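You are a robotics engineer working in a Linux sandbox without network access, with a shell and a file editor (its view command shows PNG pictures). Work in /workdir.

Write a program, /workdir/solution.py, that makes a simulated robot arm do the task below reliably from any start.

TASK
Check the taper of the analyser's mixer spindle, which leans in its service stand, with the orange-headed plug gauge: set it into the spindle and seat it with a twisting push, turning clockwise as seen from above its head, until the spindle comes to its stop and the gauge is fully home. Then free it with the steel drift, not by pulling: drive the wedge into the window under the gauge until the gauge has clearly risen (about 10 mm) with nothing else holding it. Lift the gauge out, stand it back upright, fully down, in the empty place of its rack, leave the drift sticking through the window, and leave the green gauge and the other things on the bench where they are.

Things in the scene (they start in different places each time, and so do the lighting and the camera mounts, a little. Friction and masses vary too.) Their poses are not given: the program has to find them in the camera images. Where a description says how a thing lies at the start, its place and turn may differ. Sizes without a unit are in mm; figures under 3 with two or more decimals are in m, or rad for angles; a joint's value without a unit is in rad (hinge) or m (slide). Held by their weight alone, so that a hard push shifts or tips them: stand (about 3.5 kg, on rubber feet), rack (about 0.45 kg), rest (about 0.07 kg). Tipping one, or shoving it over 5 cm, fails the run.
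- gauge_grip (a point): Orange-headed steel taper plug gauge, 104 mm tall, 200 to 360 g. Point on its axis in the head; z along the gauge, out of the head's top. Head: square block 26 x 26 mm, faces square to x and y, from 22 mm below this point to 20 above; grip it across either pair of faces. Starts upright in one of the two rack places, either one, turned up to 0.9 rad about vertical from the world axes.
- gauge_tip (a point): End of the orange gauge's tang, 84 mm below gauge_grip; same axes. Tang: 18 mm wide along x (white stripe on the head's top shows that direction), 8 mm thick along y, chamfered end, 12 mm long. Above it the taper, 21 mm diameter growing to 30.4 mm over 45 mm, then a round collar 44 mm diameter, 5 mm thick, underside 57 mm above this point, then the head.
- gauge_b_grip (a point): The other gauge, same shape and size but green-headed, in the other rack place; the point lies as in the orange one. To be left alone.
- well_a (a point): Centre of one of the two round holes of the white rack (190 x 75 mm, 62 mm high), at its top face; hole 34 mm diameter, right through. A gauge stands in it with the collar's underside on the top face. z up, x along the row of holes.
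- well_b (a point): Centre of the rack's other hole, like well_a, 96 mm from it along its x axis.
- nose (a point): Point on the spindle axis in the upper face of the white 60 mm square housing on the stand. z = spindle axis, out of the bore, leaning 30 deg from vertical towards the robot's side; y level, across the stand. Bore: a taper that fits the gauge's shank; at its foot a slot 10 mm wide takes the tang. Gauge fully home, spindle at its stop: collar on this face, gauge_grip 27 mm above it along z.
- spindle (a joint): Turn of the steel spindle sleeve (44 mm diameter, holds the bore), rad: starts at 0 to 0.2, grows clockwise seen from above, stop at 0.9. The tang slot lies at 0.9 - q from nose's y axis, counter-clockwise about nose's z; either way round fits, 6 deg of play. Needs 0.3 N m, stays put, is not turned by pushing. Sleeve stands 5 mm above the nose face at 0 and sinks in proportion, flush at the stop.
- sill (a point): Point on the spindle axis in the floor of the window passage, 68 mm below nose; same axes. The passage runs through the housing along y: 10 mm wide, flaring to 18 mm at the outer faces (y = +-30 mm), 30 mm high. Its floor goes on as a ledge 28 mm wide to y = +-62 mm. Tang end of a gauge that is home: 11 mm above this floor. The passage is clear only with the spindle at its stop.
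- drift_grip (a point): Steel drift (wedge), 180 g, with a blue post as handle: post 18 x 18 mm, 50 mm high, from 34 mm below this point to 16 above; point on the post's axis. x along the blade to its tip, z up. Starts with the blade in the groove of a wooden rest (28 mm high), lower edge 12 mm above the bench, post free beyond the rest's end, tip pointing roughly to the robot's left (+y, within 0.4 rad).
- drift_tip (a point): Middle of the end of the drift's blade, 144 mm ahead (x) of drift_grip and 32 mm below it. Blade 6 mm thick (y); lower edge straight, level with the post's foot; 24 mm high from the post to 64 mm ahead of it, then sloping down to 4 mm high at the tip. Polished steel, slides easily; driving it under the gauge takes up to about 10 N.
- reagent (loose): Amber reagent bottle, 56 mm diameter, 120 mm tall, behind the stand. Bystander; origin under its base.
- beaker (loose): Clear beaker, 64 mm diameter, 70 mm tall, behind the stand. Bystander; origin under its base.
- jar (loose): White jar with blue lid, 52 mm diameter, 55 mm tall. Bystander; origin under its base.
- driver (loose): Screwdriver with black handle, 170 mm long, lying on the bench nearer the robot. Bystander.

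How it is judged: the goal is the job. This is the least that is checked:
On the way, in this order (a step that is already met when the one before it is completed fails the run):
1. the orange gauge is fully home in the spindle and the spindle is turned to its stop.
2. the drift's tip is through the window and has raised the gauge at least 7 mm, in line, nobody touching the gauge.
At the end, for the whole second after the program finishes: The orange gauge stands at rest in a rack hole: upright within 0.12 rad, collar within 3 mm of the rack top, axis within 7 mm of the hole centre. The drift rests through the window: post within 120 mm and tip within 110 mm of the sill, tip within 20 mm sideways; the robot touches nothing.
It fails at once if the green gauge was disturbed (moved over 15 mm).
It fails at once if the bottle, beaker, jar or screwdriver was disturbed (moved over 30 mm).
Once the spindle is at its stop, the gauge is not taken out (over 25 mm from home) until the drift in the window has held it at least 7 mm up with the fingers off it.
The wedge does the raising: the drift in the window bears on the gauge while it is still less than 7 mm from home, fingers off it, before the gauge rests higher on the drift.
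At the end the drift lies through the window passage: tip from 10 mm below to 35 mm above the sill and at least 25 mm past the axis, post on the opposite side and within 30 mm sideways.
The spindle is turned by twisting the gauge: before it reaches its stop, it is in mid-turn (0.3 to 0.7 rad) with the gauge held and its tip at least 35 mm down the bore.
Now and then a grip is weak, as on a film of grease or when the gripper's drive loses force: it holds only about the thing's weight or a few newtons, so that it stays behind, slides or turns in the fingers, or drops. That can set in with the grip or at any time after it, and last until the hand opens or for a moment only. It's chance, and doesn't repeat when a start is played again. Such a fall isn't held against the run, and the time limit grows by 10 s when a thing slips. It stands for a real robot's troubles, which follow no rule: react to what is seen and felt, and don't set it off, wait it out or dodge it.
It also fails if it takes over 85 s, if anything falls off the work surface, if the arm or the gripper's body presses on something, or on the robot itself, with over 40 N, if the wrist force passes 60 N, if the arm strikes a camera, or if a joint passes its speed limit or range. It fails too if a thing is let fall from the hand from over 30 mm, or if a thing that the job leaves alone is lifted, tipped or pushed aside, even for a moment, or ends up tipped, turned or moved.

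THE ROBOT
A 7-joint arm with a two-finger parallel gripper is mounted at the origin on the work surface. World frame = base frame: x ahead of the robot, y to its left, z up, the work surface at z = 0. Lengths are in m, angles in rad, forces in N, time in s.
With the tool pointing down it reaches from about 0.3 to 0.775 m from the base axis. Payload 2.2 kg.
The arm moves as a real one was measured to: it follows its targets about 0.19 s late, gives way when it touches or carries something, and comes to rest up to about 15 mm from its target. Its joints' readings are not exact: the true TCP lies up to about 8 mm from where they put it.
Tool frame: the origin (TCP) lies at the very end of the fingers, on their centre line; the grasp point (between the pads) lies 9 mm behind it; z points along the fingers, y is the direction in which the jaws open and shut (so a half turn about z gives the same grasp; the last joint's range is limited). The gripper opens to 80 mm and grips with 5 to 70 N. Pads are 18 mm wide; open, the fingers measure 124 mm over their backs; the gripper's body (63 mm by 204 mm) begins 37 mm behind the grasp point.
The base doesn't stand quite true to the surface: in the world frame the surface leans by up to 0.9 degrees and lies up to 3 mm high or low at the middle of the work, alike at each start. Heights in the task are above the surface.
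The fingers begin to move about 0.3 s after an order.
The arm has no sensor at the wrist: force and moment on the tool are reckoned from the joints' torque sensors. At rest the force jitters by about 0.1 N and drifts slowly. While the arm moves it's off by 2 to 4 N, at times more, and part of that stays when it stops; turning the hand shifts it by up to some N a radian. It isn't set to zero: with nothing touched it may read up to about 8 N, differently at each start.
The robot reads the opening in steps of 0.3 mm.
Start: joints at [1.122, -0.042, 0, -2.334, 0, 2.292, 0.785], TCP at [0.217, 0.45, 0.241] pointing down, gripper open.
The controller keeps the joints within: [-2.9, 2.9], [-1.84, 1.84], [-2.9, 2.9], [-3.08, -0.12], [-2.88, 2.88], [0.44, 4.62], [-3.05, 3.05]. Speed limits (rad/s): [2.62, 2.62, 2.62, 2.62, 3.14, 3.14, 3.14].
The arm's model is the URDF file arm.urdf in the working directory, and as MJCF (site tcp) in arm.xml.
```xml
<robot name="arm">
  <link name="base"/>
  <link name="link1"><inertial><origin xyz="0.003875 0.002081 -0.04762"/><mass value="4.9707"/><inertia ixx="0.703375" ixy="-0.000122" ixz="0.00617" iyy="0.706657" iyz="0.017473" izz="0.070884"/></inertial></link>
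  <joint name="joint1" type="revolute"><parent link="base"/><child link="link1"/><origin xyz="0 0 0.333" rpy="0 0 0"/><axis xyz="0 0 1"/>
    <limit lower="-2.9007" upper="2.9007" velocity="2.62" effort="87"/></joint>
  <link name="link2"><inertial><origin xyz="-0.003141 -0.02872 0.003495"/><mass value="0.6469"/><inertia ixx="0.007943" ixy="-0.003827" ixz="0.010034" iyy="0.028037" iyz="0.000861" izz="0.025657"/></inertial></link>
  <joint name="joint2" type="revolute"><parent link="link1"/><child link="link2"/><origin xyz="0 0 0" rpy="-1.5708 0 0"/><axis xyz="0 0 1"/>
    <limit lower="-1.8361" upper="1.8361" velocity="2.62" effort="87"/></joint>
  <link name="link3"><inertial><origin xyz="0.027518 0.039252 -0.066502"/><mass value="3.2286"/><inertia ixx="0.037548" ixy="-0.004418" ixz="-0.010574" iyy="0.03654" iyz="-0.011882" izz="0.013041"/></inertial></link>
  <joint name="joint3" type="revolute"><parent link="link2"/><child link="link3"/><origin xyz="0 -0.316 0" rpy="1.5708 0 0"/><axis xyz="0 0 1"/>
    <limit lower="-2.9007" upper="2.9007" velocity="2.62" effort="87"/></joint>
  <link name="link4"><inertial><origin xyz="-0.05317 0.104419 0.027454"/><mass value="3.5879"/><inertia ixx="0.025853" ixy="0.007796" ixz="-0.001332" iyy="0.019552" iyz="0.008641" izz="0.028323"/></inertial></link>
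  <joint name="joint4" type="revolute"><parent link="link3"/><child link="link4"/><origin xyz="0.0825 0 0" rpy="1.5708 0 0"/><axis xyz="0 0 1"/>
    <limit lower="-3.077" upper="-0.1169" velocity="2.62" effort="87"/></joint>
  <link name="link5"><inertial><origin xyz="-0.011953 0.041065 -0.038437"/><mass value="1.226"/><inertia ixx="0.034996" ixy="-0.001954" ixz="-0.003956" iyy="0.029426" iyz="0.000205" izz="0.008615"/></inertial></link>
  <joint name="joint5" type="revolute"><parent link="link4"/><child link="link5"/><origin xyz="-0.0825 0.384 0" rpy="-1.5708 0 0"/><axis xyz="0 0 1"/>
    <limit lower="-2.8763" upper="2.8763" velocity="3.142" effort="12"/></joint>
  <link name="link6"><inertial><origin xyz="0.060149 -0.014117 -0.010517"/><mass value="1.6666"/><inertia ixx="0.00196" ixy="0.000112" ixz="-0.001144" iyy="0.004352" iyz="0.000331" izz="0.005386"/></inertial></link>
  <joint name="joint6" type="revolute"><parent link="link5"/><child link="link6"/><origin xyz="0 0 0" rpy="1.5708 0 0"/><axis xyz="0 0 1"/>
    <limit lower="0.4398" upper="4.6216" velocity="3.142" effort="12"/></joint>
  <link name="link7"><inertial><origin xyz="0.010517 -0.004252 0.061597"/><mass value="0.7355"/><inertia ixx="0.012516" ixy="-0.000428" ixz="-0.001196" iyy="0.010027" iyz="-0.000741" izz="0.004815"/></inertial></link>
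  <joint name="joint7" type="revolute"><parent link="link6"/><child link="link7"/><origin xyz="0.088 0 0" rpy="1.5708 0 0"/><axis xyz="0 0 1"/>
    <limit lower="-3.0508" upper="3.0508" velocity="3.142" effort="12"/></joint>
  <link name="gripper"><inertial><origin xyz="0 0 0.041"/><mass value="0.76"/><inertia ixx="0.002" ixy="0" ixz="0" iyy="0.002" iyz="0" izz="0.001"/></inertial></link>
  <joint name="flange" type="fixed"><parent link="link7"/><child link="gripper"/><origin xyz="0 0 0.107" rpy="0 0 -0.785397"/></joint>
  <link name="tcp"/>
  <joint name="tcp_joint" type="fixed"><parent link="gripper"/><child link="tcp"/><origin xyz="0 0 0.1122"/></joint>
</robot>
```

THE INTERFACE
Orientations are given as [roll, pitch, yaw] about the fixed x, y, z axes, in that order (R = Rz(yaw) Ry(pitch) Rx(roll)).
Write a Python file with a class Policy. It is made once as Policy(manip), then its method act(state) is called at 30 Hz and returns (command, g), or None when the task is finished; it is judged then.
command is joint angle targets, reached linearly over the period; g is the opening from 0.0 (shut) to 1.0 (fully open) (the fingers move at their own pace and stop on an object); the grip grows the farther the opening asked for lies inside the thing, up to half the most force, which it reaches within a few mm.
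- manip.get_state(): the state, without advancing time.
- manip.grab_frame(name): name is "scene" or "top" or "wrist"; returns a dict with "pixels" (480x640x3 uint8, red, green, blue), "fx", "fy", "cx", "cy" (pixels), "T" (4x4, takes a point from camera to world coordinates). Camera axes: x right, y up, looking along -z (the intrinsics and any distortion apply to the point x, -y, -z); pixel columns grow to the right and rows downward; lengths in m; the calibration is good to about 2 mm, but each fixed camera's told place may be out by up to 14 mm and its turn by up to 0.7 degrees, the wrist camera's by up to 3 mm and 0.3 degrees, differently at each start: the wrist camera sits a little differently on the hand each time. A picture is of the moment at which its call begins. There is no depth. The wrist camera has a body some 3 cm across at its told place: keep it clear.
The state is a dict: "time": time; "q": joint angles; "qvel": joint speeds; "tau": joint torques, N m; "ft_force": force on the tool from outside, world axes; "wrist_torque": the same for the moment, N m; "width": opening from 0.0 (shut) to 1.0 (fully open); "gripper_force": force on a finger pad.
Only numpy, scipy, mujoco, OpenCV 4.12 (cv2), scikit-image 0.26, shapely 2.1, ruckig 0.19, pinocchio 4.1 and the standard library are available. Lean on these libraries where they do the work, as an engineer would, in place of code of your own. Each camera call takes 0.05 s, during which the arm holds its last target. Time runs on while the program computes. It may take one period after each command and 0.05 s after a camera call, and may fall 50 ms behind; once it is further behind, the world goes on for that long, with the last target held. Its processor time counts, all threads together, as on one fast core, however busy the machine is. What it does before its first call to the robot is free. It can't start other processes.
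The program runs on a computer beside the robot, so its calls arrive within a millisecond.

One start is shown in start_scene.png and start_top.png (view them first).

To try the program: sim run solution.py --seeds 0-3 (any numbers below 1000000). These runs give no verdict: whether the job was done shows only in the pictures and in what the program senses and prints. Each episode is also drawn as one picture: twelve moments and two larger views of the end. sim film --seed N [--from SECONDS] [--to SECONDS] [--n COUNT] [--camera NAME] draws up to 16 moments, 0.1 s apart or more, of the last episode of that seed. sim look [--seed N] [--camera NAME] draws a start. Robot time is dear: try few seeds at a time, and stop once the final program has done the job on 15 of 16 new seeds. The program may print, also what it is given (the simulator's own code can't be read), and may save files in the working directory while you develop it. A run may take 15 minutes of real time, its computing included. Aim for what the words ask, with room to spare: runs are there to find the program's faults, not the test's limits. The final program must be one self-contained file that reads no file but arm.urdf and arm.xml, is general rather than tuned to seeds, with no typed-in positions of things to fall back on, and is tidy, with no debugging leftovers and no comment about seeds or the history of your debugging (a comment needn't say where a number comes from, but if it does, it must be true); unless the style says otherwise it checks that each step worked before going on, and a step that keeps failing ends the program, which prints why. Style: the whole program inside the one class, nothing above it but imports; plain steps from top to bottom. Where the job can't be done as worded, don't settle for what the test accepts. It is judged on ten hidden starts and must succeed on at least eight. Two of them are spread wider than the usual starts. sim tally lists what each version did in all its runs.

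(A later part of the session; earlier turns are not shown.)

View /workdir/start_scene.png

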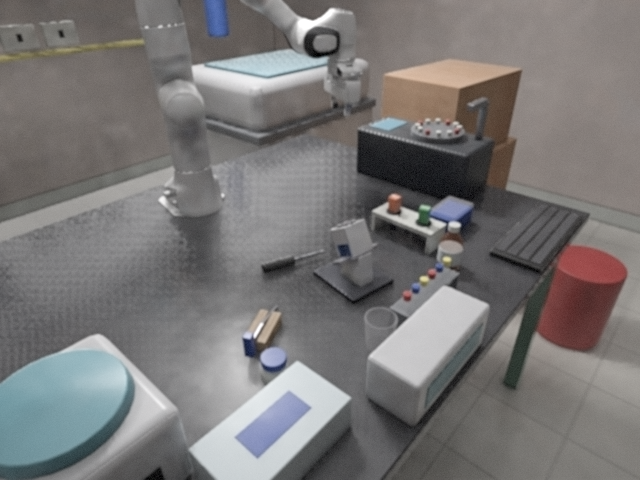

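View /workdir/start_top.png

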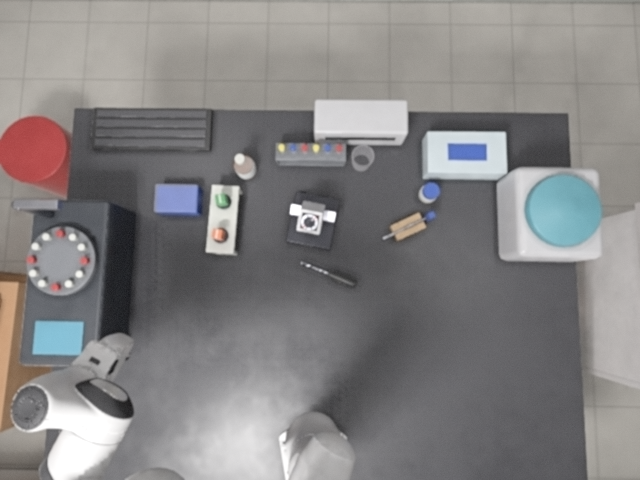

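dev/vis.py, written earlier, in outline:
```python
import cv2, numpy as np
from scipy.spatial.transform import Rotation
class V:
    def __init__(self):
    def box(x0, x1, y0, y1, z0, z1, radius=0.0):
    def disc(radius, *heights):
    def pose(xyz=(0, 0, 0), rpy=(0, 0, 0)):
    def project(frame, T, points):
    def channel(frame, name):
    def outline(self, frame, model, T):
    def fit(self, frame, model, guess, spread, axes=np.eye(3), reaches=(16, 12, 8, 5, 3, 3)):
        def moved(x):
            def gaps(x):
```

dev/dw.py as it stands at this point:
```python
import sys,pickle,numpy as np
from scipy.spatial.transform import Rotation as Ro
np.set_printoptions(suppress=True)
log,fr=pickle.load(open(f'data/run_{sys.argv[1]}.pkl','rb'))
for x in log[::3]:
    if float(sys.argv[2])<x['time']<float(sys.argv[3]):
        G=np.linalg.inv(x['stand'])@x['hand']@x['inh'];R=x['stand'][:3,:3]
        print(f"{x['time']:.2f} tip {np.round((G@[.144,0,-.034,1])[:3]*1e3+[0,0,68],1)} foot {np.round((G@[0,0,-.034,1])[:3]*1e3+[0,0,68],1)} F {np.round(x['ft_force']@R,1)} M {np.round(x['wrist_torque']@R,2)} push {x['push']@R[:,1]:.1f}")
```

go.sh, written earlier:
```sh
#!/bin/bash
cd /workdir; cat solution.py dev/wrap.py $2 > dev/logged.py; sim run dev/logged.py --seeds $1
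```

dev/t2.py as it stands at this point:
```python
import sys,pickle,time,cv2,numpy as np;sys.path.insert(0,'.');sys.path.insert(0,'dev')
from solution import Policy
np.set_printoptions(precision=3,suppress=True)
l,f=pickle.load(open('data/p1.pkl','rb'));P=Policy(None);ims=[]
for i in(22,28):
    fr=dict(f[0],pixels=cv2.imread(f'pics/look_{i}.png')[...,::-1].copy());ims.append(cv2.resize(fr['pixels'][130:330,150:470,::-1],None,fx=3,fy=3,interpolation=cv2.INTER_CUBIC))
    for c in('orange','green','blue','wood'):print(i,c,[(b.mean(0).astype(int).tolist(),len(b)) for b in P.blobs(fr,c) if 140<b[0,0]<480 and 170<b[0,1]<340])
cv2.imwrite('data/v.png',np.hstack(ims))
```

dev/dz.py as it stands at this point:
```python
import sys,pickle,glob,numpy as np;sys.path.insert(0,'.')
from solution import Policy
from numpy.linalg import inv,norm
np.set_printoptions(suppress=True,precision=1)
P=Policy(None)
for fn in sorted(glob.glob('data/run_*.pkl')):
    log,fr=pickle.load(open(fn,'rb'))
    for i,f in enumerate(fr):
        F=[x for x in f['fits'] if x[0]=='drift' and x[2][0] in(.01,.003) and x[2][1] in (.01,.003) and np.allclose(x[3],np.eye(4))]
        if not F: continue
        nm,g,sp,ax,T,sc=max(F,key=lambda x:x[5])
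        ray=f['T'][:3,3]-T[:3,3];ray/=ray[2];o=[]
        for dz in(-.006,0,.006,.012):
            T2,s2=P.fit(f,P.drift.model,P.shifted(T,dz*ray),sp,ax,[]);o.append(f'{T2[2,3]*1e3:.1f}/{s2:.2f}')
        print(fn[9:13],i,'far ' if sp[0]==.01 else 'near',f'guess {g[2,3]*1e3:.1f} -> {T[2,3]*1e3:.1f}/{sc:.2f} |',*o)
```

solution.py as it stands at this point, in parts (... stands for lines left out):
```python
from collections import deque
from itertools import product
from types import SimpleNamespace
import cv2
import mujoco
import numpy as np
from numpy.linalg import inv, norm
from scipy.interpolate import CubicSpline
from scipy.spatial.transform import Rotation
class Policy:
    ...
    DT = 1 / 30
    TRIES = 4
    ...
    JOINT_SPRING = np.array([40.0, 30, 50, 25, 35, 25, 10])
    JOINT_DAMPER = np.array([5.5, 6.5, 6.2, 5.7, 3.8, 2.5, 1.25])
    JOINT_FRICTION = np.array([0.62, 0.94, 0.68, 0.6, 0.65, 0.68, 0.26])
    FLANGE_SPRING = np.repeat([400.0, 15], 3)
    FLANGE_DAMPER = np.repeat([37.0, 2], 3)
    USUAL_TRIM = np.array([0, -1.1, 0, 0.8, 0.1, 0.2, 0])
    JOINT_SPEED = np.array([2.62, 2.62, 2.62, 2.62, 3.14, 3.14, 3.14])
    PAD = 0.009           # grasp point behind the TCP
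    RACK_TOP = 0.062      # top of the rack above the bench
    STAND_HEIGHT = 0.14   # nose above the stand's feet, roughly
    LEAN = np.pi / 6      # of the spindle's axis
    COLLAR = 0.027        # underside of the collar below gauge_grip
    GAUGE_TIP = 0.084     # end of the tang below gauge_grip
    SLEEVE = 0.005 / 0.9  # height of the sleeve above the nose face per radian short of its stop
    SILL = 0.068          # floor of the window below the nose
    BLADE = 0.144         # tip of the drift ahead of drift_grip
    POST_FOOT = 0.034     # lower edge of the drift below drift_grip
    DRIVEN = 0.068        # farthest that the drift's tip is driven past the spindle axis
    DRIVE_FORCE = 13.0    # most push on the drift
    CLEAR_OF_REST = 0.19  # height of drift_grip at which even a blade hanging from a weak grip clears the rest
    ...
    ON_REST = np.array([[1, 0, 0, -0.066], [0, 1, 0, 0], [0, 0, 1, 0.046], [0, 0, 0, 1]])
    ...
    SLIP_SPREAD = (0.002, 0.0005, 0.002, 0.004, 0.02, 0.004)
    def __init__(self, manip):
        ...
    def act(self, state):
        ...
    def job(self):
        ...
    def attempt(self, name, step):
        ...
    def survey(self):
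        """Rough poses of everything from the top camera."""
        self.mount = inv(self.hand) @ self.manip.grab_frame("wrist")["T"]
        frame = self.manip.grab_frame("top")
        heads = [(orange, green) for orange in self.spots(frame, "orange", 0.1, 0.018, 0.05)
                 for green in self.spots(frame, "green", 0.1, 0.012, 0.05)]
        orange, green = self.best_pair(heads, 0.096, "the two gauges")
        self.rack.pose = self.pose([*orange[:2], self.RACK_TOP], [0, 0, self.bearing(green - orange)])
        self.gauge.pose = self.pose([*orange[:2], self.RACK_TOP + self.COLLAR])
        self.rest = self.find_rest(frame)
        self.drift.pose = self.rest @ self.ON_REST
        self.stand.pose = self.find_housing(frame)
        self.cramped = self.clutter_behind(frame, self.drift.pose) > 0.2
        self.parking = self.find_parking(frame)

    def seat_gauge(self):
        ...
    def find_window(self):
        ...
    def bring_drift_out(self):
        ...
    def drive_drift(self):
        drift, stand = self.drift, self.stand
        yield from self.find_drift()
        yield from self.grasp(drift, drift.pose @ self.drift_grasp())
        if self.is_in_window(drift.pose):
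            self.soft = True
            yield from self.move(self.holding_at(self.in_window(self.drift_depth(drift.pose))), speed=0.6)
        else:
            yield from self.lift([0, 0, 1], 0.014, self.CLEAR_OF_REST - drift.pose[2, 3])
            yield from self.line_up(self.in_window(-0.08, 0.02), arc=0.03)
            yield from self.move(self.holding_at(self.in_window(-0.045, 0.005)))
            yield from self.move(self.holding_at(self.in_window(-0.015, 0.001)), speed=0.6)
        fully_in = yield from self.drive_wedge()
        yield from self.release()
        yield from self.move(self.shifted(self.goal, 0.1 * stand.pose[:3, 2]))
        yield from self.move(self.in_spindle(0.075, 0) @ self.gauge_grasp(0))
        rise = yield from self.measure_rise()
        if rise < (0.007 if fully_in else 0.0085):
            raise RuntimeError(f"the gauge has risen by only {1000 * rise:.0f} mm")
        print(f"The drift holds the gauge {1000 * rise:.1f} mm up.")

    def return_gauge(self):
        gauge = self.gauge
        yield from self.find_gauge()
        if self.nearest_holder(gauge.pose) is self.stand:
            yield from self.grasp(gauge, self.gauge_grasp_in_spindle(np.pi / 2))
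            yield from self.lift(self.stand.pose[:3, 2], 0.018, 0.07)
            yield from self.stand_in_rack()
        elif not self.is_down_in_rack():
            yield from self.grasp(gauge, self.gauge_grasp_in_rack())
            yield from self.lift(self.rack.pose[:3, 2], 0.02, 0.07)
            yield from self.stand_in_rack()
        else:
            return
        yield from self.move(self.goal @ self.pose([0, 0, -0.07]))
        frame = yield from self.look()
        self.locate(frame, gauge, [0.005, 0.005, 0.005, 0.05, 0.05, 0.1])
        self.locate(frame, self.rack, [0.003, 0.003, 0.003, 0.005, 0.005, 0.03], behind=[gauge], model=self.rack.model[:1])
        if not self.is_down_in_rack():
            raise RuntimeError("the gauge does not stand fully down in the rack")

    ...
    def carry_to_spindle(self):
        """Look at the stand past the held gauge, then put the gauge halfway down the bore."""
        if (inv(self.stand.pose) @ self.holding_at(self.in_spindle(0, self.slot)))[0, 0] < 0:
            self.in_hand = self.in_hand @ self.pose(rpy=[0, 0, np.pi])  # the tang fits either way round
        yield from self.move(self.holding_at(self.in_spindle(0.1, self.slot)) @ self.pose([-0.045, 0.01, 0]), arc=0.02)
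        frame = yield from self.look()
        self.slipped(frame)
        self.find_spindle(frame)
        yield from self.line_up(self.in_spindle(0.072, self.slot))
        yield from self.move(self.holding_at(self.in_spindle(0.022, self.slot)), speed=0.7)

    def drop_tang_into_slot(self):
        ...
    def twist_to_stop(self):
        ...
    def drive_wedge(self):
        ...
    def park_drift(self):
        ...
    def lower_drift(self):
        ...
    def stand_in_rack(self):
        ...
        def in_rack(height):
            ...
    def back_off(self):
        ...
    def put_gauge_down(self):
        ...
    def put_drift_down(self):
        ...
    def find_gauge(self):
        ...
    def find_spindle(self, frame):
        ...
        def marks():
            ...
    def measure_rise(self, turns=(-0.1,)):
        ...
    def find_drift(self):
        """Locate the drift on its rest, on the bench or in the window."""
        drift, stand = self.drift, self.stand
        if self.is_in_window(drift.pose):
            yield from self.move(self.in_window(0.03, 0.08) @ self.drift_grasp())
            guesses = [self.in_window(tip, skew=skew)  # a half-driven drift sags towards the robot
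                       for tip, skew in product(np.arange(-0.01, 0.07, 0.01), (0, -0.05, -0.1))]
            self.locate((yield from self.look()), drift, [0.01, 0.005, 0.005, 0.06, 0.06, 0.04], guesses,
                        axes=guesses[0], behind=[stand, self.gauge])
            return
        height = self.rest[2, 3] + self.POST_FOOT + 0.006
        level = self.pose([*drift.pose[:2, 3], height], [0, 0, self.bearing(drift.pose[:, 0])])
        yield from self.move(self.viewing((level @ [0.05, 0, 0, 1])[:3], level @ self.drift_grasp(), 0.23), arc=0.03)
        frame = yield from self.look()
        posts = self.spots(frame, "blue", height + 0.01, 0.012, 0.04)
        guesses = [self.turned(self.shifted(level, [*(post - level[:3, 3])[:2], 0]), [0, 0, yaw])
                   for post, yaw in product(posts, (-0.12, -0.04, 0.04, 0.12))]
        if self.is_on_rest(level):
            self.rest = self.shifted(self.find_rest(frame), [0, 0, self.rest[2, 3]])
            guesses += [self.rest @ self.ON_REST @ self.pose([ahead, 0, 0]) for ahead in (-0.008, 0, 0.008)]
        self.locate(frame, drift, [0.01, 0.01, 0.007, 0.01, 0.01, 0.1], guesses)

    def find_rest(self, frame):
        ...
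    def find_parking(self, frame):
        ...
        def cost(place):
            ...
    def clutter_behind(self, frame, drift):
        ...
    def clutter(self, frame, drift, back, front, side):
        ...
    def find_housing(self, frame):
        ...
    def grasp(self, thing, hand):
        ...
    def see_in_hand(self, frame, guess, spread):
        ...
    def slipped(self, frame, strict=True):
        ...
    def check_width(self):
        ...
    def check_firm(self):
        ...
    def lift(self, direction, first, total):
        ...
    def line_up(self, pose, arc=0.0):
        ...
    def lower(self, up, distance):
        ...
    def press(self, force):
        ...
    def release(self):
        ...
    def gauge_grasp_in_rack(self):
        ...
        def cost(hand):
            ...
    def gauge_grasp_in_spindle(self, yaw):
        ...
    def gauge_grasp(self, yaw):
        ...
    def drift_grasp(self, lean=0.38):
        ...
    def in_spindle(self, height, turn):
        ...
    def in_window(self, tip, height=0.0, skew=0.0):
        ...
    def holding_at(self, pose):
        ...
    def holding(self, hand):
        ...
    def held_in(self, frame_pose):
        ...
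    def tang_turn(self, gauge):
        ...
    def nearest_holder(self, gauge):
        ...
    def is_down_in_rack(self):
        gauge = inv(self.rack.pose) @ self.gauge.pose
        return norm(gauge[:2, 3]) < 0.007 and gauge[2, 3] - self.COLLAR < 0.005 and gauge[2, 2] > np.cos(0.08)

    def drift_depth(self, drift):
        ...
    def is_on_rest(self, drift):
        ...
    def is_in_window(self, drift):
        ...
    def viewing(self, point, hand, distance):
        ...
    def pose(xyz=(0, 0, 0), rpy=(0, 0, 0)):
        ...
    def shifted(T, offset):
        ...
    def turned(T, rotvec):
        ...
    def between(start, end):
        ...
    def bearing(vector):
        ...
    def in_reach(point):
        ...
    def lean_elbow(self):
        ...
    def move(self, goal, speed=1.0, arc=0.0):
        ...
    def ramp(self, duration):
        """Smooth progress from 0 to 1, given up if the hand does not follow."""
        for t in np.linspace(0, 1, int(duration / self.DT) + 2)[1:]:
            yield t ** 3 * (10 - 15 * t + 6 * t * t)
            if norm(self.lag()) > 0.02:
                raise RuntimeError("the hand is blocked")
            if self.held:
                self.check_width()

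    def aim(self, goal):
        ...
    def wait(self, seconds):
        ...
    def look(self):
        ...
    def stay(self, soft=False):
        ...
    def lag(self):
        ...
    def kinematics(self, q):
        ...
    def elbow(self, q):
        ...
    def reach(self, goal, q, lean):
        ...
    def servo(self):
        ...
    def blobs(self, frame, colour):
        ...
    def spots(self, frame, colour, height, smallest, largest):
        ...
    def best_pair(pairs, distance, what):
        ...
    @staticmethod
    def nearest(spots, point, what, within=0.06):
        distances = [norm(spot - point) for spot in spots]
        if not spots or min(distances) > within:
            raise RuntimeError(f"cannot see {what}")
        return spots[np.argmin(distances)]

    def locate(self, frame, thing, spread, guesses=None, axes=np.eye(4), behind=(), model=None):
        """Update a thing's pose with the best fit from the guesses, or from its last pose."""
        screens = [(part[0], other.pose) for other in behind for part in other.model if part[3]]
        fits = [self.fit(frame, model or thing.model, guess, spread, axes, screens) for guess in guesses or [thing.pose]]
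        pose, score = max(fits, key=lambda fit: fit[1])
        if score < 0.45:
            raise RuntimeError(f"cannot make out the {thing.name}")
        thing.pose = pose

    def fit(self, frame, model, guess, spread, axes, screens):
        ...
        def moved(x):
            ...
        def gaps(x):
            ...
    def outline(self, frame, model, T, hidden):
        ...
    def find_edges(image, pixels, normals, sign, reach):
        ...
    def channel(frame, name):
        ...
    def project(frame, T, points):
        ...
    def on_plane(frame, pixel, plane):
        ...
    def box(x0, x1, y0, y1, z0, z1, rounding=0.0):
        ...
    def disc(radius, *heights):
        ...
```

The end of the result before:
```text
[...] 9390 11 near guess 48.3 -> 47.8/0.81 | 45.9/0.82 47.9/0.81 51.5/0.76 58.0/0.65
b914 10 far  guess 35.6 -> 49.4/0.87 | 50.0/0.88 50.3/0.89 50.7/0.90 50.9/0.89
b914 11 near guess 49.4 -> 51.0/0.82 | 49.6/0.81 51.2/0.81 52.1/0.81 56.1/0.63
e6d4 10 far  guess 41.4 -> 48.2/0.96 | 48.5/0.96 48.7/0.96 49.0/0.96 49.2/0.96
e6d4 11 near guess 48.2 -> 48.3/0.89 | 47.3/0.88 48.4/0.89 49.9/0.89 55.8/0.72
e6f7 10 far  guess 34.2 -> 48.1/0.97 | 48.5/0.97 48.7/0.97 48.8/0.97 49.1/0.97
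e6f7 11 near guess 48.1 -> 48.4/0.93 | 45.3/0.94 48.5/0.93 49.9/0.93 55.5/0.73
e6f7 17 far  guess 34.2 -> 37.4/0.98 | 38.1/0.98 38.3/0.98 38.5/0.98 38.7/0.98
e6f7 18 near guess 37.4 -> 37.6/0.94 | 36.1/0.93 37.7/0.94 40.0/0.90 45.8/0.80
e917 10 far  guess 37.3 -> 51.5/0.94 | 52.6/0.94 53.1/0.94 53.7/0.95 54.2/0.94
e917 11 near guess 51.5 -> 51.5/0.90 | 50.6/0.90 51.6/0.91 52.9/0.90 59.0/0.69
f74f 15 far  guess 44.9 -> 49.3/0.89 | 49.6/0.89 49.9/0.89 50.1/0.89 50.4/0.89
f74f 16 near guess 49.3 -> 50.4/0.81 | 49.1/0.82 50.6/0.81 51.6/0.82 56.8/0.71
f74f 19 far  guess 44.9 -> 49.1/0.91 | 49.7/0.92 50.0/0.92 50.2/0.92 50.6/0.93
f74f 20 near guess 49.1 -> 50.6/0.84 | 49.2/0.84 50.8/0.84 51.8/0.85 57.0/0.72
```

```bash
cd /workdir && cat > dev/ih.py <<'EOF'
import sys,pickle,glob,numpy as np,cv2;sys.path.insert(0,'.');sys.path.insert(0,'dev')
from solution import Policy
from vis import draw
from numpy.linalg import inv,norm
np.set_printoptions(suppress=True,precision=2)
P=Policy(None);log,fr=pickle.load(open('data/run_6727.pkl','rb'));P.mount=inv(log[0]['hand'])@fr[0]['T'];P.held=P.drift;ims=[]
for i in(14,15,16):
    f=fr[i];nm,g,sp,hand,T,sc=f['fits'][0];inh=inv(hand)@T;P.jaw_offset=inh[1,3]
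    print(i,sc,inh[:3,3]*1e3)
    for sp in([.003,.003,.003,.004,.02,.004],[.005,.005,.005,.03,.05,.03]):
        S,s=P.see_in_hand(f,inh,sp);S,s=P.see_in_hand(f,S,sp);d=P.between(inh,S);print('   ',s,d[0]*1e3,np.degrees(d[1]))
    T=hand@S;im=f['pixels'][...,::-1].copy()
    for pts,nr,col,sg in P.outline(f,P.drift.model,T,np.zeros((480,640),np.uint8)):
        px=P.project(f,T,pts);e,st=P.find_edges(P.channel(f,col),px,nr,sg,3);ok=(norm(e-px,axis=1)<2.5)*st;print('     part',len(px),ok.mean().round(2))
        for p,o in zip(px,ok):cv2.circle(im,tuple(p.astype(int).tolist()),2,(0,int(255*o),int(255*(1-o))),-1)
    ims.append(im)
cv2.imwrite('data/v.png',np.hstack(ims))
EOF
python3 dev/ih.py
```

View /workdir/data/v.png

```text
14 0.5994564484666896 [ 1.98 -1.7  -4.09]
    0.6206022916418134 [ 0.07  0.47 -3.03] [ 0.08 -1.8  -0.08]
    0.7396719024252536 [ 0.08  0.57 -1.58] [ 0.75 -3.56 -1.06]
     part 44 0.66
     part 46 0.84
     part 18 0.61
15 0.5256276157364916 [ 1.94 -1.61 -4.48]
    0.6290516990881699 [ 0.13  0.51 -3.29] [ 0.03 -1.79 -0.08]
    0.7539678413201781 [ 0.12  0.58 -1.34] [ 0.62 -4.06 -1.28]
     part 44 0.73
     part 46 0.77
     part 18 0.48
16 0.518556533464745 [ 1.62 -1.42 -6.  ]
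    0.6368638643851647 [ 0.9   0.55 -2.58] [ 0.11 -1.01 -0.13]
    0.667649657654583 [ 0.98  0.6  -1.22] [ 1.05 -2.81 -0.94]
     part 43 0.63
     part 45 0.65
     part 17 0.52
```

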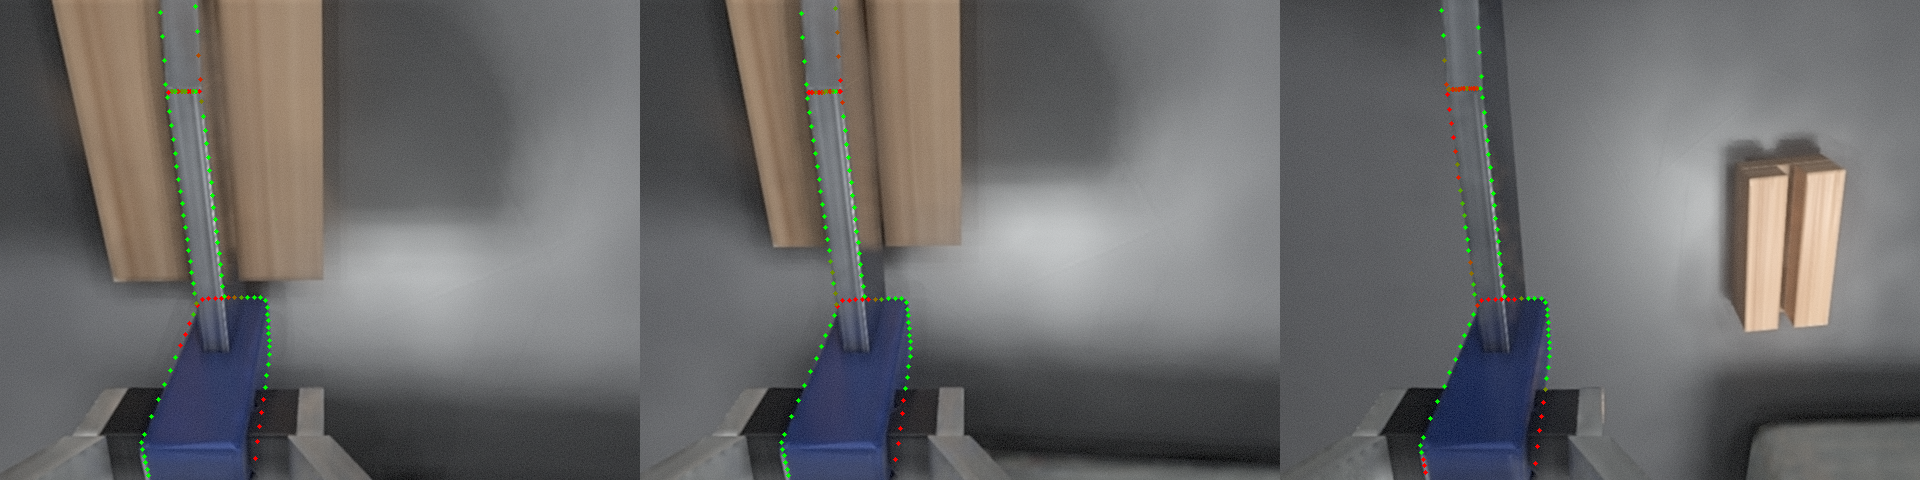

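```bash
cd /workdir && python3 - <<'EOF'
s=open('solution.py').read()
def rep(a,b,n=1):
    global s
    assert s.count(a)==n,(a,s.count(a))
    s=s.replace(a,b)
rep('''        self.locate(frame, drift, [0.01, 0.01, 0.007, 0.01, 0.01, 0.1], guesses)
''','''        for starts in (guesses, None):  # the second pass settles the height
            self.locate(frame, drift, [0.01, 0.01, 0.007, 0.01, 0.01, 0.1], starts)
''')
rep('''        """Smooth progress from 0 to 1, given up if the hand does not follow."""
''','''        """Smooth progress from 0 to 1, given up if the hand does not follow or runs into something."""
        unloaded = self.state["ft_force"]
''')
rep('''            if norm(self.lag()) > 0.02:
''','''            if norm(self.lag()) > 0.02 or norm(self.state["ft_force"] - unloaded) > 22:
''')
open('solution.py','w').write(s)
import pickle,glob,numpy as np
for fn in sorted(glob.glob('data/run_*.pkl')):
    log,fr=pickle.load(open(fn,'rb'));F=np.array([x['ft_force'] for x in log]);fr_=np.array([not x['soft'] for x in log])
    print(fn[9:13],round(max(np.linalg.norm(F[i:i+90][fr_[i:i+90]]-F[i],axis=1).max() for i in range(len(F)) if fr_[i]),1),end='; ')
EOF
dev/go.sh 29 2>&1 | cut -c1-150;  dev/go.sh 37 2>&1 | cut -c1-150
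```

```text
0118 8.8; 047f 8.2; 10a2 18.3; 291d 8.9; 4090 8.5; 4d9c 10.0; 6727 8.2; 9390 8.0; b914 7.7; e6d4 9.2; e6f7 8.5; e917 8.7; f74f 8.2; seed 29: ran (71.19 s, 0.17 s of it while the program computed)
  peaks (forces smoothed over 0.04 s; joint_speed as a share of its limit): {'wrist_N': 15.93, 'joint_speed': 0.62}
  printed:
    2.6 #2 gauge [448.8 243.4  88.3] [-0.4 -0.1  1.9] sc 0.96
    3.6 #3 gauge [448.4 243.9  89.9] [-0.5 -0.1  1.9] sc 0.87
    5.9 #5   hand gauge px 0.8 sc 0.84 f 35
    8.3 #6   hand gauge px 1.0 sc 0.91 f 35
    8.3 #6 stand [560.9  36.3 144.1] [ -1.6 -30.3  -4.1] sc 0.85
    9.1 #7   hand gauge px 0.8 sc 0.95 f 35
    15.3 #8 stand [561.5  38.5 143.8] [ -1.7 -30.3  -4. ] sc 0.92
    15.3 #8 gauge [547.8  40.2 166.6] [-31.1  -1.5  78.7] sc 0.92
       RISE [-0.  -0.5 -0.3] [-0.7 -0.8 -7. ]
    18.3 #9 stand [561.3  33.1 142.3] [ -1.9 -30.2  -4. ] sc 0.89
    22.6 #10 drift [ 640.  -235.8   48.9] [  0.2  -0.  144.9] sc 0.95
    22.6 #10 drift [ 639.9 -235.7   49.4] [  0.3   0.1 144.9] sc 0.95
    23.9 #11 drift [ 639.8 -232.1   53.4] [  0.5   0.  145.1] sc 0.84
    26.0 #13   hand drift px 1.2 sc 0.85 f 35
    28.4 #14   hand drift px 1.4 sc 0.88 f 35
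    33.9 #15 drift [ 436.5 -312.3   40.4] [ 0.1  0.5 89.6] sc 0.96
    33.9 #15 drift [ 436.5 -312.1   41.3] [ 0.1  0.9 89.6] sc 0.96
    34.9 #16 drift [ 436.8 -311.4   41.3] [ 0.3  0.9 89.6] sc 0.93
    Trying to drive the drift: the grip on the drift is weak.
    36.7 #18   hand drift px 0.0 sc 0.88 f 11
    41.2 #19 drift [ 437.8 -311.6   41.7] [ 0.1  0.5 89.4] sc 0.94
    41.2 #19 drift [ 437.8 -311.6   42.3] [ 0.2  1.  89.4] sc 0.96
    42.2 #20 drift [ 438.3 -311.    41.7] [ 0.3  1.  89.4] sc 0.93
    44.4 #22   hand drift px 0.1 sc 0.92 f 35
    46.7 #23   hand drift px 1.9 sc 0.78 f 35
    54.2 #24 stand [562.3  35.1 145.1] [ -1.9 -30.2  -4. ] sc 0.77
    54.2 #24 gauge [542.   37.9 174.8] [-32.8   0.   83.3] sc 0.91
       RISE [-1.5  0.3  8.9] [ 0.5 -2.5 -2.4]
    The drift holds the gauge 8.9 mm up.
    54.8 #25 gauge [542.1  37.6 173.8] [-32.8  -0.   83.8] sc 0.9
    Trying to put the gauge back: the grip on the gauge is weak.
    56.7 #27   hand gauge px 0.1 sc 0.93 f 13
    60.5 #28 stand [562.4  35.1 145.4] [ -2.  -30.3  -3.9] sc 0.78
    60.5 #28 gauge [542.1  37.9 175.2] [ 33.    0.7 -96.9] sc 0.91
       RISE [-1.4  0.7  9.1] [ -1.1   2.6 177. ]
    61.3 #29 gauge [542.1  37.5 173.5] [ 32.9   0.7 -96.3] sc 0.91
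    63.6 #31   hand gauge px 0.9 sc 0.94 f 35
    65.6 #32   hand gauge px 0.6 sc 0.94 f 35
    65.6 #32 rack [448.5 242.7  65.1] [-0.4 -0.2 -4.8] sc 0.95
    66.5 #33   hand gauge px 0.7 sc 0.95 f 35
    69.8 #34 gauge [449.6 242.2  90.2] [  0.4  -0.5 -89.5] sc 0.92
    69.8 #34 rack [448.9 245.8  64.9] [-0.4 -0.2 -4.8] sc 0.73
    Done: gauge seated, freed with the drift and back in its rack.
    saved abda weak [(36.5, 12), (36.6, 11), (36.7, 11), (36.9, 11), (37.0, 11), (37.1, 11), (37.2, 11), (37.3, 11), (56.4, 13), (56.5, 13), (56.7, 13
seed 29 drawn, picture: /workdir/pics/film_53_29.png
1 run
seed 37: ran (58.54 s, 0.06 s of it while the program computed)
  peaks (forces smoothed over 0.04 s; joint_speed as a share of its limit): {'wrist_N': 13.61, 'joint_speed': 0.62}
  printed:
    2.9 #2 gauge [482.8 352.3  84.3] [-0.4 -0.1 -9. ] sc 0.92
    3.8 #3 gauge [481.8 353.2  85.7] [-0.4 -0.3 -8.5] sc 0.85
    6.0 #5   hand gauge px 0.7 sc 0.86 f 35
    8.8 #6   hand gauge px 1.4 sc 0.98 f 35
    8.8 #6 stand [601.2  43.7 140.4] [ -1.6 -30.2   5.7] sc 0.98
    9.6 #7   hand gauge px 1.7 sc 0.92 f 35
    16.1 #8 stand [602.5  46.3 141.2] [ -1.8 -30.3   5.7] sc 1.0
    16.1 #8 gauge [589.1  45.8 163.1] [-30.9  -1.4  88.6] sc 0.91
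       RISE [-0.2 -0.3 -1.3] [-0.6 -0.7 -6.8]
    18.8 #9 stand [601.   42.7 139. ] [ -1.6 -29.9   5.8] sc 0.89
    23.1 #10 drift [ 556.1 -434.2   47.7] [-0.1  0.  92.3] sc 0.96
    23.1 #10 drift [ 556.1 -434.1   48.2] [-0.2  0.2 92.3] sc 0.96
    24.2 #11 drift [ 558.3 -432.6   52.8] [-0.2  0.2 92.6] sc 0.9
    26.4 #13   hand drift px 1.5 sc 0.68 f 35
    29.0 #14   hand drift px 5.2 sc 0.57 f 35
    34.3 #15 drift [ 414.8 -377.6   37.2] [ 0.2  0.2 89.7] sc 0.98
    34.3 #15 drift [ 414.7 -377.6   37.5] [ 0.3  0.3 89.6] sc 0.98
    35.3 #16 drift [ 414.5 -377.4   36.4] [ 0.1  0.4 89.4] sc 0.95
    37.5 #18   hand drift px 0.1 sc 0.94 f 35
    40.2 #19   hand drift px 3.3 sc 0.83 f 35
    47.5 #20 stand [601.8  45.6 141.6] [ -1.6 -30.1   5.3] sc 0.87
    47.5 #20 gauge [581.4  45.  171.5] [-32.6  -2.   89.9] sc 0.86
       RISE [-1.4  0.5  9.2] [ 0.7 -2.5 -5.7]
    The drift holds the gauge 9.1 mm up.
    48.1 #21 gauge [581.6  44.8 170.3] [-32.6  -2.1  90.1] sc 0.9
    50.4 #23   hand gauge px 1.0 sc 0.95 f 35
    52.7 #24   hand gauge px 0.3 sc 0.97 f 35
    52.7 #24 rack [482.8 352.1  60.5] [  0.1   0.1 160.4] sc 0.96
    53.6 #25   hand gauge px 0.2 sc 0.98 f 35
    57.2 #26 gauge [484.2 352.2  85. ] [-0.9  0.3 90.6] sc 0.88
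    57.2 #26 rack [482.8 356.1  64.6] [  0.1   0.1 160.4] sc 0.88
    Done: gauge seated, freed with the drift and back in its rack.
    saved a91c weak [(26.8, 21)]
seed 37 drawn, picture: /workdir/pics/film_54_37.png
1 run
```

```bash
cd /workdir && python3 - <<'EOF'
s=open('solution.py').read()
def rep(a,b,n=1):
    global s
    assert s.count(a)==n,(a,s.count(a))
    s=s.replace(a,b)
rep('''        frame = yield from self.look()
        self.locate(frame, gauge, [0.005, 0.005, 0.005, 0.05, 0.05, 0.1])
        self.locate(frame, self.rack, [0.003, 0.003, 0.003, 0.005, 0.005, 0.03], behind=[gauge], model=self.rack.model[:1])
''','''        self.locate((yield from self.look()), gauge, [0.005, 0.005, 0.005, 0.05, 0.05, 0.1])
''')
rep(', behind=(), model=None):',', behind=()):')
rep('model or thing.model','thing.model')
rep('gauge[2, 3] - self.COLLAR < 0.005','gauge[2, 3] - self.COLLAR < 0.003')
rep('''the gauge has risen by only {1000 * rise:.0f} mm''','''the gauge has risen by only {1000 * rise:.1f} mm''')
rep('''        """Rough poses of everything from the top camera."""''','''        """Rough poses of everything, and the room there is round the drift, from the top camera."""''')
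open('solution.py','w').write(s)
EOF
sim run solution.py --seeds 400-407 | grep -v "drawn"
```

```text
seed 400: ran (64.62 s, 0.2 s of it while the program computed)
  peaks (forces smoothed over 0.04 s; joint_speed as a share of its limit): {'wrist_N': 15.18, 'joint_speed': 0.62}
  printed:
    Trying to drive the drift: the grip on the drift is weak.
    The drift holds the gauge 9.4 mm up.
    Done: gauge seated, freed with the drift and back in its rack.
seed 401: ran (45.26 s, 0.16 s of it while the program computed)
  peaks (forces smoothed over 0.04 s; joint_speed as a share of its limit): {'wrist_N': 17.6, 'joint_speed': 0.62}
  printed:
    The drift holds the gauge 7.9 mm up.
    Done: gauge seated, freed with the drift and back in its rack.
seed 402: ran (56.85 s, 0.13 s of it while the program computed)
  peaks (forces smoothed over 0.04 s; joint_speed as a share of its limit): {'wrist_N': 13.66, 'joint_speed': 0.62}
  printed:
    The drift holds the gauge 9.0 mm up.
    Done: gauge seated, freed with the drift and back in its rack.
seed 403: ran (43.92 s, 0.08 s of it while the program computed)
  peaks (forces smoothed over 0.04 s; joint_speed as a share of its limit): {'wrist_N': 16.69, 'joint_speed': 0.62}
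  printed:
    The drift holds the gauge 8.0 mm up.
    Done: gauge seated, freed with the drift and back in its rack.
seed 404: ran (45.25 s, 0.12 s of it while the program computed)
  peaks (forces smoothed over 0.04 s; joint_speed as a share of its limit): {'wrist_N': 15.65, 'joint_speed': 0.62}
  printed:
    The drift holds the gauge 8.3 mm up.
    Done: gauge seated, freed with the drift and back in its rack.
seed 405: ran (51.17 s, 0.07 s of it while the program computed)
  peaks (forces smoothed over 0.04 s; joint_speed as a share of its limit): {'wrist_N': 14.96, 'joint_speed': 0.62}
  printed:
    Trying to seat the gauge: the grip on the gauge is weak.
    The drift holds the gauge 9.1 mm up.
    Done: gauge seated, freed with the drift and back in its rack.
seed 406: ran (44.13 s, 0.07 s of it while the program computed)
  peaks (forces smoothed over 0.04 s; joint_speed as a share of its limit): {'wrist_N': 15.78, 'joint_speed': 0.62}
  printed:
    The drift holds the gauge 7.5 mm up.
    Done: gauge seated, freed with the drift and back in its rack.
seed 407: ran (53.6 s, 0.27 s of it while the program computed)
  peaks (forces smoothed over 0.04 s; joint_speed as a share of its limit): {'wrist_N': 17.46, 'joint_speed': 0.62}
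  printed:
    Trying to seat the gauge: the grip on the gauge is weak.
    The drift holds the gauge 7.7 mm up.
    Done: gauge seated, freed with the drift and back in its rack.
8 run
```

```bash
cd /workdir && dev/go.sh 406 2>&1 | cut -c1-150 | tail -22
```

```text
    23.8 #13   hand drift px 0.2 sc 0.86 f 35
    25.9 #14   hand drift px 1.1 sc 0.82 f 35
    33.4 #15 stand [569.1  60.6 143.6] [ -1.5 -30.4   4.4] sc 0.9
    33.4 #15 gauge [549.4  59.9 172. ] [-34.   -1.1  91.1] sc 0.87
       RISE [-1.   0.2  7.6] [ 0.7 -3.6 -3.5]
    The drift holds the gauge 7.5 mm up.
    34.0 #16 gauge [549.6  59.3 171.1] [-34.   -1.2  91.5] sc 0.88
    Trying to put the gauge back: the grip on the gauge is weak.
    35.9 #18   hand gauge px 0.3 sc 0.81 f 24
    39.7 #19 stand [569.2  60.3 143.9] [ -1.1 -30.4   4.5] sc 0.93
    39.7 #19 gauge [549.6  59.5 171.9] [ 34.4   1.3 -87.9] sc 0.9
       RISE [-0.9  0.5  7.1] [ -1.    4.  177.1]
    40.5 #20 gauge [549.6  59.3 170.8] [ 34.5   1.3 -87.6] sc 0.87
    42.8 #22   hand gauge px 0.6 sc 0.86 f 34
    45.0 #23   hand gauge px 1.2 sc 0.90 f 34
    45.0 #23 rack [416.1 282.   61.8] [ -0.3  -0.5 -10.3] sc 0.95
    45.9 #24   hand gauge px 1.6 sc 0.89 f 34
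    49.3 #25 gauge [417.2 281.5  84.8] [  1.1  -0.2 -90.1] sc 0.91
    Done: gauge seated, freed with the drift and back in its rack.
    saved ae0b weak [(35.6, 24), (35.7, 24), (35.9, 24), (36.0, 24), (36.1, 24), (36.2, 24), (36.3, 24), (36.4, 24), (36.5, 24), (36.6, 24)]
seed 406 drawn, picture: /workdir/pics/film_63_406.png
1 run
```

```bash
cd /workdir && python3 dev/dw.py ae0b 28.6 31.2; cat > dev/dd.py <<'EOF'
import sys,pickle,cv2,numpy as np
sys.path.insert(0,'.');sys.path.insert(0,'dev')
from solution import Policy
from vis import draw
from numpy.linalg import inv
from scipy.spatial.transform import Rotation as R
np.set_printoptions(suppress=True,precision=1)
P=Policy(None);ims=[]
for a in sys.argv[1:]:
    tag,i=a.split(':');i=int(i)
    log,fr=pickle.load(open(f'data/run_{tag}.pkl','rb'))
    f=fr[i];best={}
    for nm,g,sp,ax,T,sc in f['fits']:
        if sc>=best.get(nm,(0,-1))[1]:best[nm]=(T,sc)
    P.stand.pose,P.gauge.pose=best['stand'][0],best['gauge'][0]
    im=f['pixels'][...,::-1].copy()
    P.locate(f,P.drift,[.01,.003,.001,.06,.01,.04],[P.in_window(t) for t in(.045,.055,.065)],axes=P.in_window(0),behind=[P.stand,P.gauge])
    D=inv(P.in_window(0))@P.drift.pose;G=inv(P.stand.pose)@P.gauge.pose
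    print(a,'drift',D[:3,3]*1e3,R.from_matrix(D[:3,:3]).as_euler('xyz',degrees=True),'gauge',G[:3,3]*1e3-[0,0,27],'tip',(G@[0,0,-.084,1])[:3]*1e3+[0,0,57])
    draw(P,f,P.gauge.model,P.gauge.pose,im,1);draw(P,f,P.stand.model,P.stand.pose,im,1)
    ims.append(cv2.resize(im[60:440,140:400],None,fx=2,fy=2,interpolation=cv2.INTER_CUBIC))
cv2.imwrite('data/v.png',np.hstack(ims[:3]))
EOF
python3 dev/dd.py ae0b:15 ae0b:19 a91c:20 abda:24 6727:22 f74f:24 e917:15
```

View /workdir/data/v.png

```text
28.62 tip [-1.1 24.5 -0.6] foot [  -1.1 -119.5    0. ] F [-0.4 -6.9  0.7] M [-0.38  1.33  1.49] push 1.4
28.72 tip [-1.  27.5 -0.3] foot [  -1.1 -116.5    0.1] F [-0.8 -6.5  0.2] M [-0.52  1.24  1.38] push 2.4
28.82 tip [-0.9 32.1 -0.1] foot [  -1.  -111.9   -0. ] F [-0.3 -6.7  0.1] M [-0.54  1.37  1.47] push 3.2
28.92 tip [-0.9 38.1 -0. ] foot [  -0.8 -105.9   -0.4] F [ 0.7 -6.5 -0.8] M [-0.47  1.27  1.54] push 3.6
29.02 tip [-0.9 44.3 -0.1] foot [ -0.7 -99.7  -0.8] F [ 0.6 -5.5 -1.7] M [-0.48  1.07  1.33] push 3.3
29.12 tip [-1.  49.7 -0.3] foot [ -0.6 -94.3  -1.1] F [-0.2 -5.7 -1. ] M [-0.38  1.05  1.34] push 2.5
29.22 tip [-1.1 53.3 -0.6] foot [ -0.6 -90.7  -1.3] F [ 0.  -6.2 -0.7] M [-0.4   1.08  1.37] push 1.5
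29.32 tip [-1.1 53.9 -1.4] foot [ -0.8 -90.1  -1.4] F [ 0.5 -7.7 -0.1] M [-0.32  1.11  1.46] push 0.9
29.42 tip [-0.9 53.9 -1.6] foot [ -0.9 -90.1  -1.3] F [ 0.4 -7.8 -0.4] M [-0.38  1.18  1.45] push 1.2
29.52 tip [-0.9 54.  -1.8] foot [ -1.  -90.   -1.1] F [ 0.4 -9.2 -0.6] M [-0.63  1.16  1.42] push 2.3
29.62 tip [-0.9 54.6 -2.2] foot [ -1.2 -89.4  -1.1] F [  0.5 -11.4  -1.6] M [-0.91  1.08  1.48] push 4.1
29.72 tip [-0.8 55.9 -2.8] foot [ -1.4 -88.1  -1.2] F [  0.7 -14.3  -4.1] M [-1.59  1.03  1.49] push 6.6
29.82 tip [-0.9 56.6 -3. ] foot [ -1.4 -87.4  -1.3] F [  0.9 -14.8  -5.1] M [-1.86  1.    1.41] push 9.3
29.92 tip [-1.2 57.2 -3.1] foot [ -1.6 -86.8  -1.5] F [  0.7 -15.9  -5.3] M [-2.06  0.79  1.24] push 11.5
30.02 tip [-2.  59.9 -3.3] foot [ -2.1 -84.1  -2.1] F [  0.9 -16.9  -2.3] M [-1.86  0.69  1.32] push 11.5
30.12 tip [-2.1 61.  -3.2] foot [ -1.9 -83.   -2.1] F [  0.6 -19.3  -0.6] M [-2.32  0.98  1.46] push 11.5
30.22 tip [-2.1 61.  -3.2] foot [ -1.9 -83.   -2.1] F [  0.4 -19.1  -0.7] M [-2.27  0.97  1.47] push 11.5
30.32 tip [-2.1 61.  -3.2] foot [ -1.9 -83.   -2.1] F [  0.4 -18.9  -0.8] M [-2.27  0.99  1.47] push 11.5
30.42 tip [-2.1 61.  -3.2] foot [ -1.9 -83.   -2.1] F [  0.3 -19.   -0.6] M [-2.27  0.98  1.46] push 11.5
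30.52 tip [-2.1 61.  -3.2] foot [ -1.9 -83.   -2.1] F [  0.4 -19.   -0.6] M [-2.28  0.98  1.46] push 8.6
30.62 tip [-2.  60.9 -3.1] foot [ -1.9 -83.1  -2.1] F [ -0.  -17.6  -1.9] M [-2.1   1.07  1.5 ] push 4.3
30.72 tip [-1.9 60.6 -3.1] foot [ -1.8 -83.4  -2. ] F [ -0.1 -14.2  -4.4] M [-1.67  1.18  1.55] push 0.0
30.82 tip [-1.8 60.2 -3. ] foot [ -1.8 -83.8  -1.8] F [ -0.  -10.6  -6.5] M [-1.14  1.16  1.57] push 0.0
30.92 tip [-2.  59.6 -3.2] foot [ -2.  -84.4  -1.9] F [ 1.3 -6.1 -5.2] M [-0.22  0.91  1.38] push 0.0
31.02 tip [-2.  59.6 -3.2] foot [ -2.  -84.4  -1.9] F [ 1.2 -6.3 -5.3] M [-0.22  0.91  1.38] push 0.0
31.12 tip [-2.  59.6 -3.2] foot [ -2.  -84.3  -1.9] F [ 0.6 -4.6  0.2] M [0.14 0.93 1.42] push 0.0
ae0b:15 drift [57.7  0.3 -0.8] [ 1.5  0.2 -0.9] gauge [-2.7 -0.   7.5] tip [2.6 0.7 7.7]
ae0b:19 drift [57.3  0.6 -0.6] [ 1.4  0.2 -1.2] gauge [-2.8  0.1  7.1] tip [3.1 1.2 7.3]
a91c:20 drift [59.4  0.3  0.1] [0.9 0.  0.2] gauge [-2.7  0.3  9.1] tip [1.1 0.9 9.2]
abda:24 drift [58.  -1.2 -0.4] [ 0.8  0.1 -0.6] gauge [-2.6  0.1  8.9] tip [1.  0.8 9. ]
6727:22 drift [58.4  1.5 -0.7] [ 0.9  0.2 -0.1] gauge [-2.7 -0.1  8.5] tip [0.8 0.3 8.6]
f74f:24 drift [57.3  1.7 -0.3] [ 0.8  0.1 -1.4] gauge [-2.8 -0.1  8. ] tip [0.5 0.5 8.1]
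e917:15 drift [57.1  0.  -1.1] [ 1.1  0.3 -1. ] gauge [-3.   0.   8.3] tip [1.4 0.5 8.4]
```

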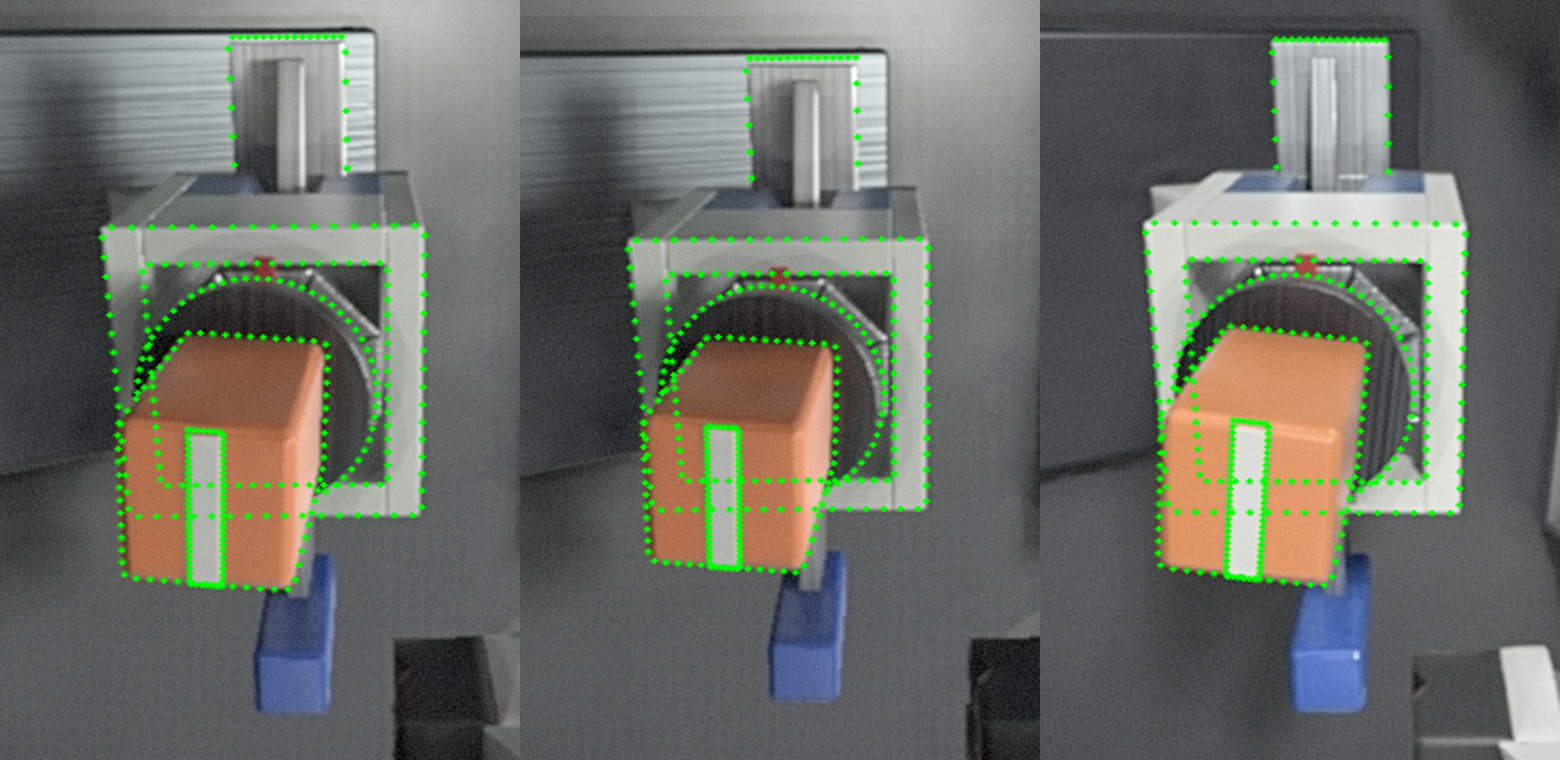

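```bash
cd /workdir && cat > dev/mr.py <<'EOF'
import sys,pickle,glob,numpy as np
sys.path.insert(0,'.')
from solution import Policy
from numpy.linalg import inv
from itertools import product
np.set_printoptions(suppress=True,precision=1,linewidth=150)
P=Policy(None);H=[];U=[]
full=P.stand.model
for fn in sorted(glob.glob('data/run_*.pkl')):
    log,fr=pickle.load(open(fn,'rb'))
    for i,f in enumerate(fr):
        G=[x for x in f['fits'] if x[0]=='gauge' and x[2][0]==.001];S=[x for x in f['fits'] if x[0]=='stand']
        if not G or not S: continue
        g=max(G,key=lambda x:x[5])[4];row=[((inv(S[0][4])@g)[2,3]-.027)*1e3]
        turn=np.arctan2(*(inv(S[0][4])@g)[1::-1,0])-np.pi/2
        for model,sp,n in((full[:2],[.005]*5+[.01],1),(full,[.005]*3+[.002,.002,.01],1),(full[:2],[.005]*3+[.002,.002,.01],1),(full[:2],[.005]*3+[.002,.002,.01],2)):
            P.stand.model=model;P.stand.pose=S[0][1];P.gauge.pose=g
            for _ in range(n):P.locate(f,P.stand,sp,behind=[P.gauge])
            P.locate(f,P.gauge,[.001,.0005,.01,.01,.025,.2],[P.in_spindle(h,turn) for h in(0,.01)],axes=P.stand.pose)
            row.append(((inv(P.stand.pose)@P.gauge.pose)[2,3]-.027)*1e3)
        (U if row[0]>4 else H).append(row);print(fn[9:13],i,np.array(row))
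for A in(H,U):print(np.mean(A,0),np.std(A,0)*10,np.min(A,0),np.max(A,0))
EOF
python3 dev/mr.py
```

```text
0118 8 [-0.1 -0.4  0.  -0.3 -0.4]
0118 24 [8.7 8.6 8.9 8.7 8.8]
10a2 12 [-0.5 -0.5  0.  -0.4 -0.4]
10a2 19 [8.6 8.5 8.7 8.6 8.5]
10a2 24 [9.5 9.3 9.7 9.3 9.3]
291d 8 [ 0.1 -0.3  0.1 -0.2 -0.3]
291d 15 [8.1 7.9 8.  7.9 7.8]
291d 19 [9.2 9.1 9.3 9.1 9. ]
4090 8 [ 0.5 -0.   0.5  0.1  0.1]
4090 15 [8.5 9.1 8.9 9.1 9.2]
6727 8 [0.8 0.5 0.8 0.5 0.5]
6727 22 [8.5 8.6 8.7 8.6 8.6]
9390 8 [ 0.  -0.3  0.1 -0.3 -0.1]
9390 15 [8.5 8.5 8.5 8.5 8.5]
a91c 8 [-1.3 -0.7 -1.  -0.8 -0.8]
a91c 20 [9.1 9.2 9.4 9.1 9.2]
abda 8 [-0.3 -0.1 -0.2 -0.1 -0.1]
abda 24 [8.9 8.8 9.1 8.8 8.8]
abda 28 [9.1 9.1 9.2 9.1 9.1]
ae0b 8 [ 0.9 -0.4  1.  -0.3 -0.4]
ae0b 15 [7.5 8.6 8.2 8.7 8.6]
ae0b 19 [7.1 8.2 7.7 8.2 8.2]
b914 8 [1.9 1.5 1.8 1.5 1.4]
b914 15 [8.4 8.  8.2 8.  7.7]
e6d4 8 [ 0.2 -0.5  0.3 -0.6 -0.4]
e6f7 8 [1.2 1.2 1.5 1.3 1.3]
e6f7 22 [9.2 9.4 9.4 9.4 9.3]
e917 8 [-0.7 -0.9 -0.6 -0.7 -0.7]
e917 15 [8.3 8.2 8.3 8.3 8.2]
f74f 13 [-0.  -0.1  0.3 -0.1 -0. ]
f74f 24 [8. 8. 8. 8. 8.]
f74f 29 [8.2 8.3 8.5 8.3 8.2]
[ 0.2 -0.1  0.3 -0.  -0. ] [7.9 6.7 7.4 6.6 6.4] [-1.3 -0.9 -1.  -0.8 -0.8] [1.9 1.5 1.8 1.5 1.4]
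[8.5 8.6 8.7 8.6 8.6] [6.  4.5 5.4 4.7 5. ] [7.1 7.9 7.7 7.9 7.7] [9.5 9.4 9.7 9.4 9.3]
```

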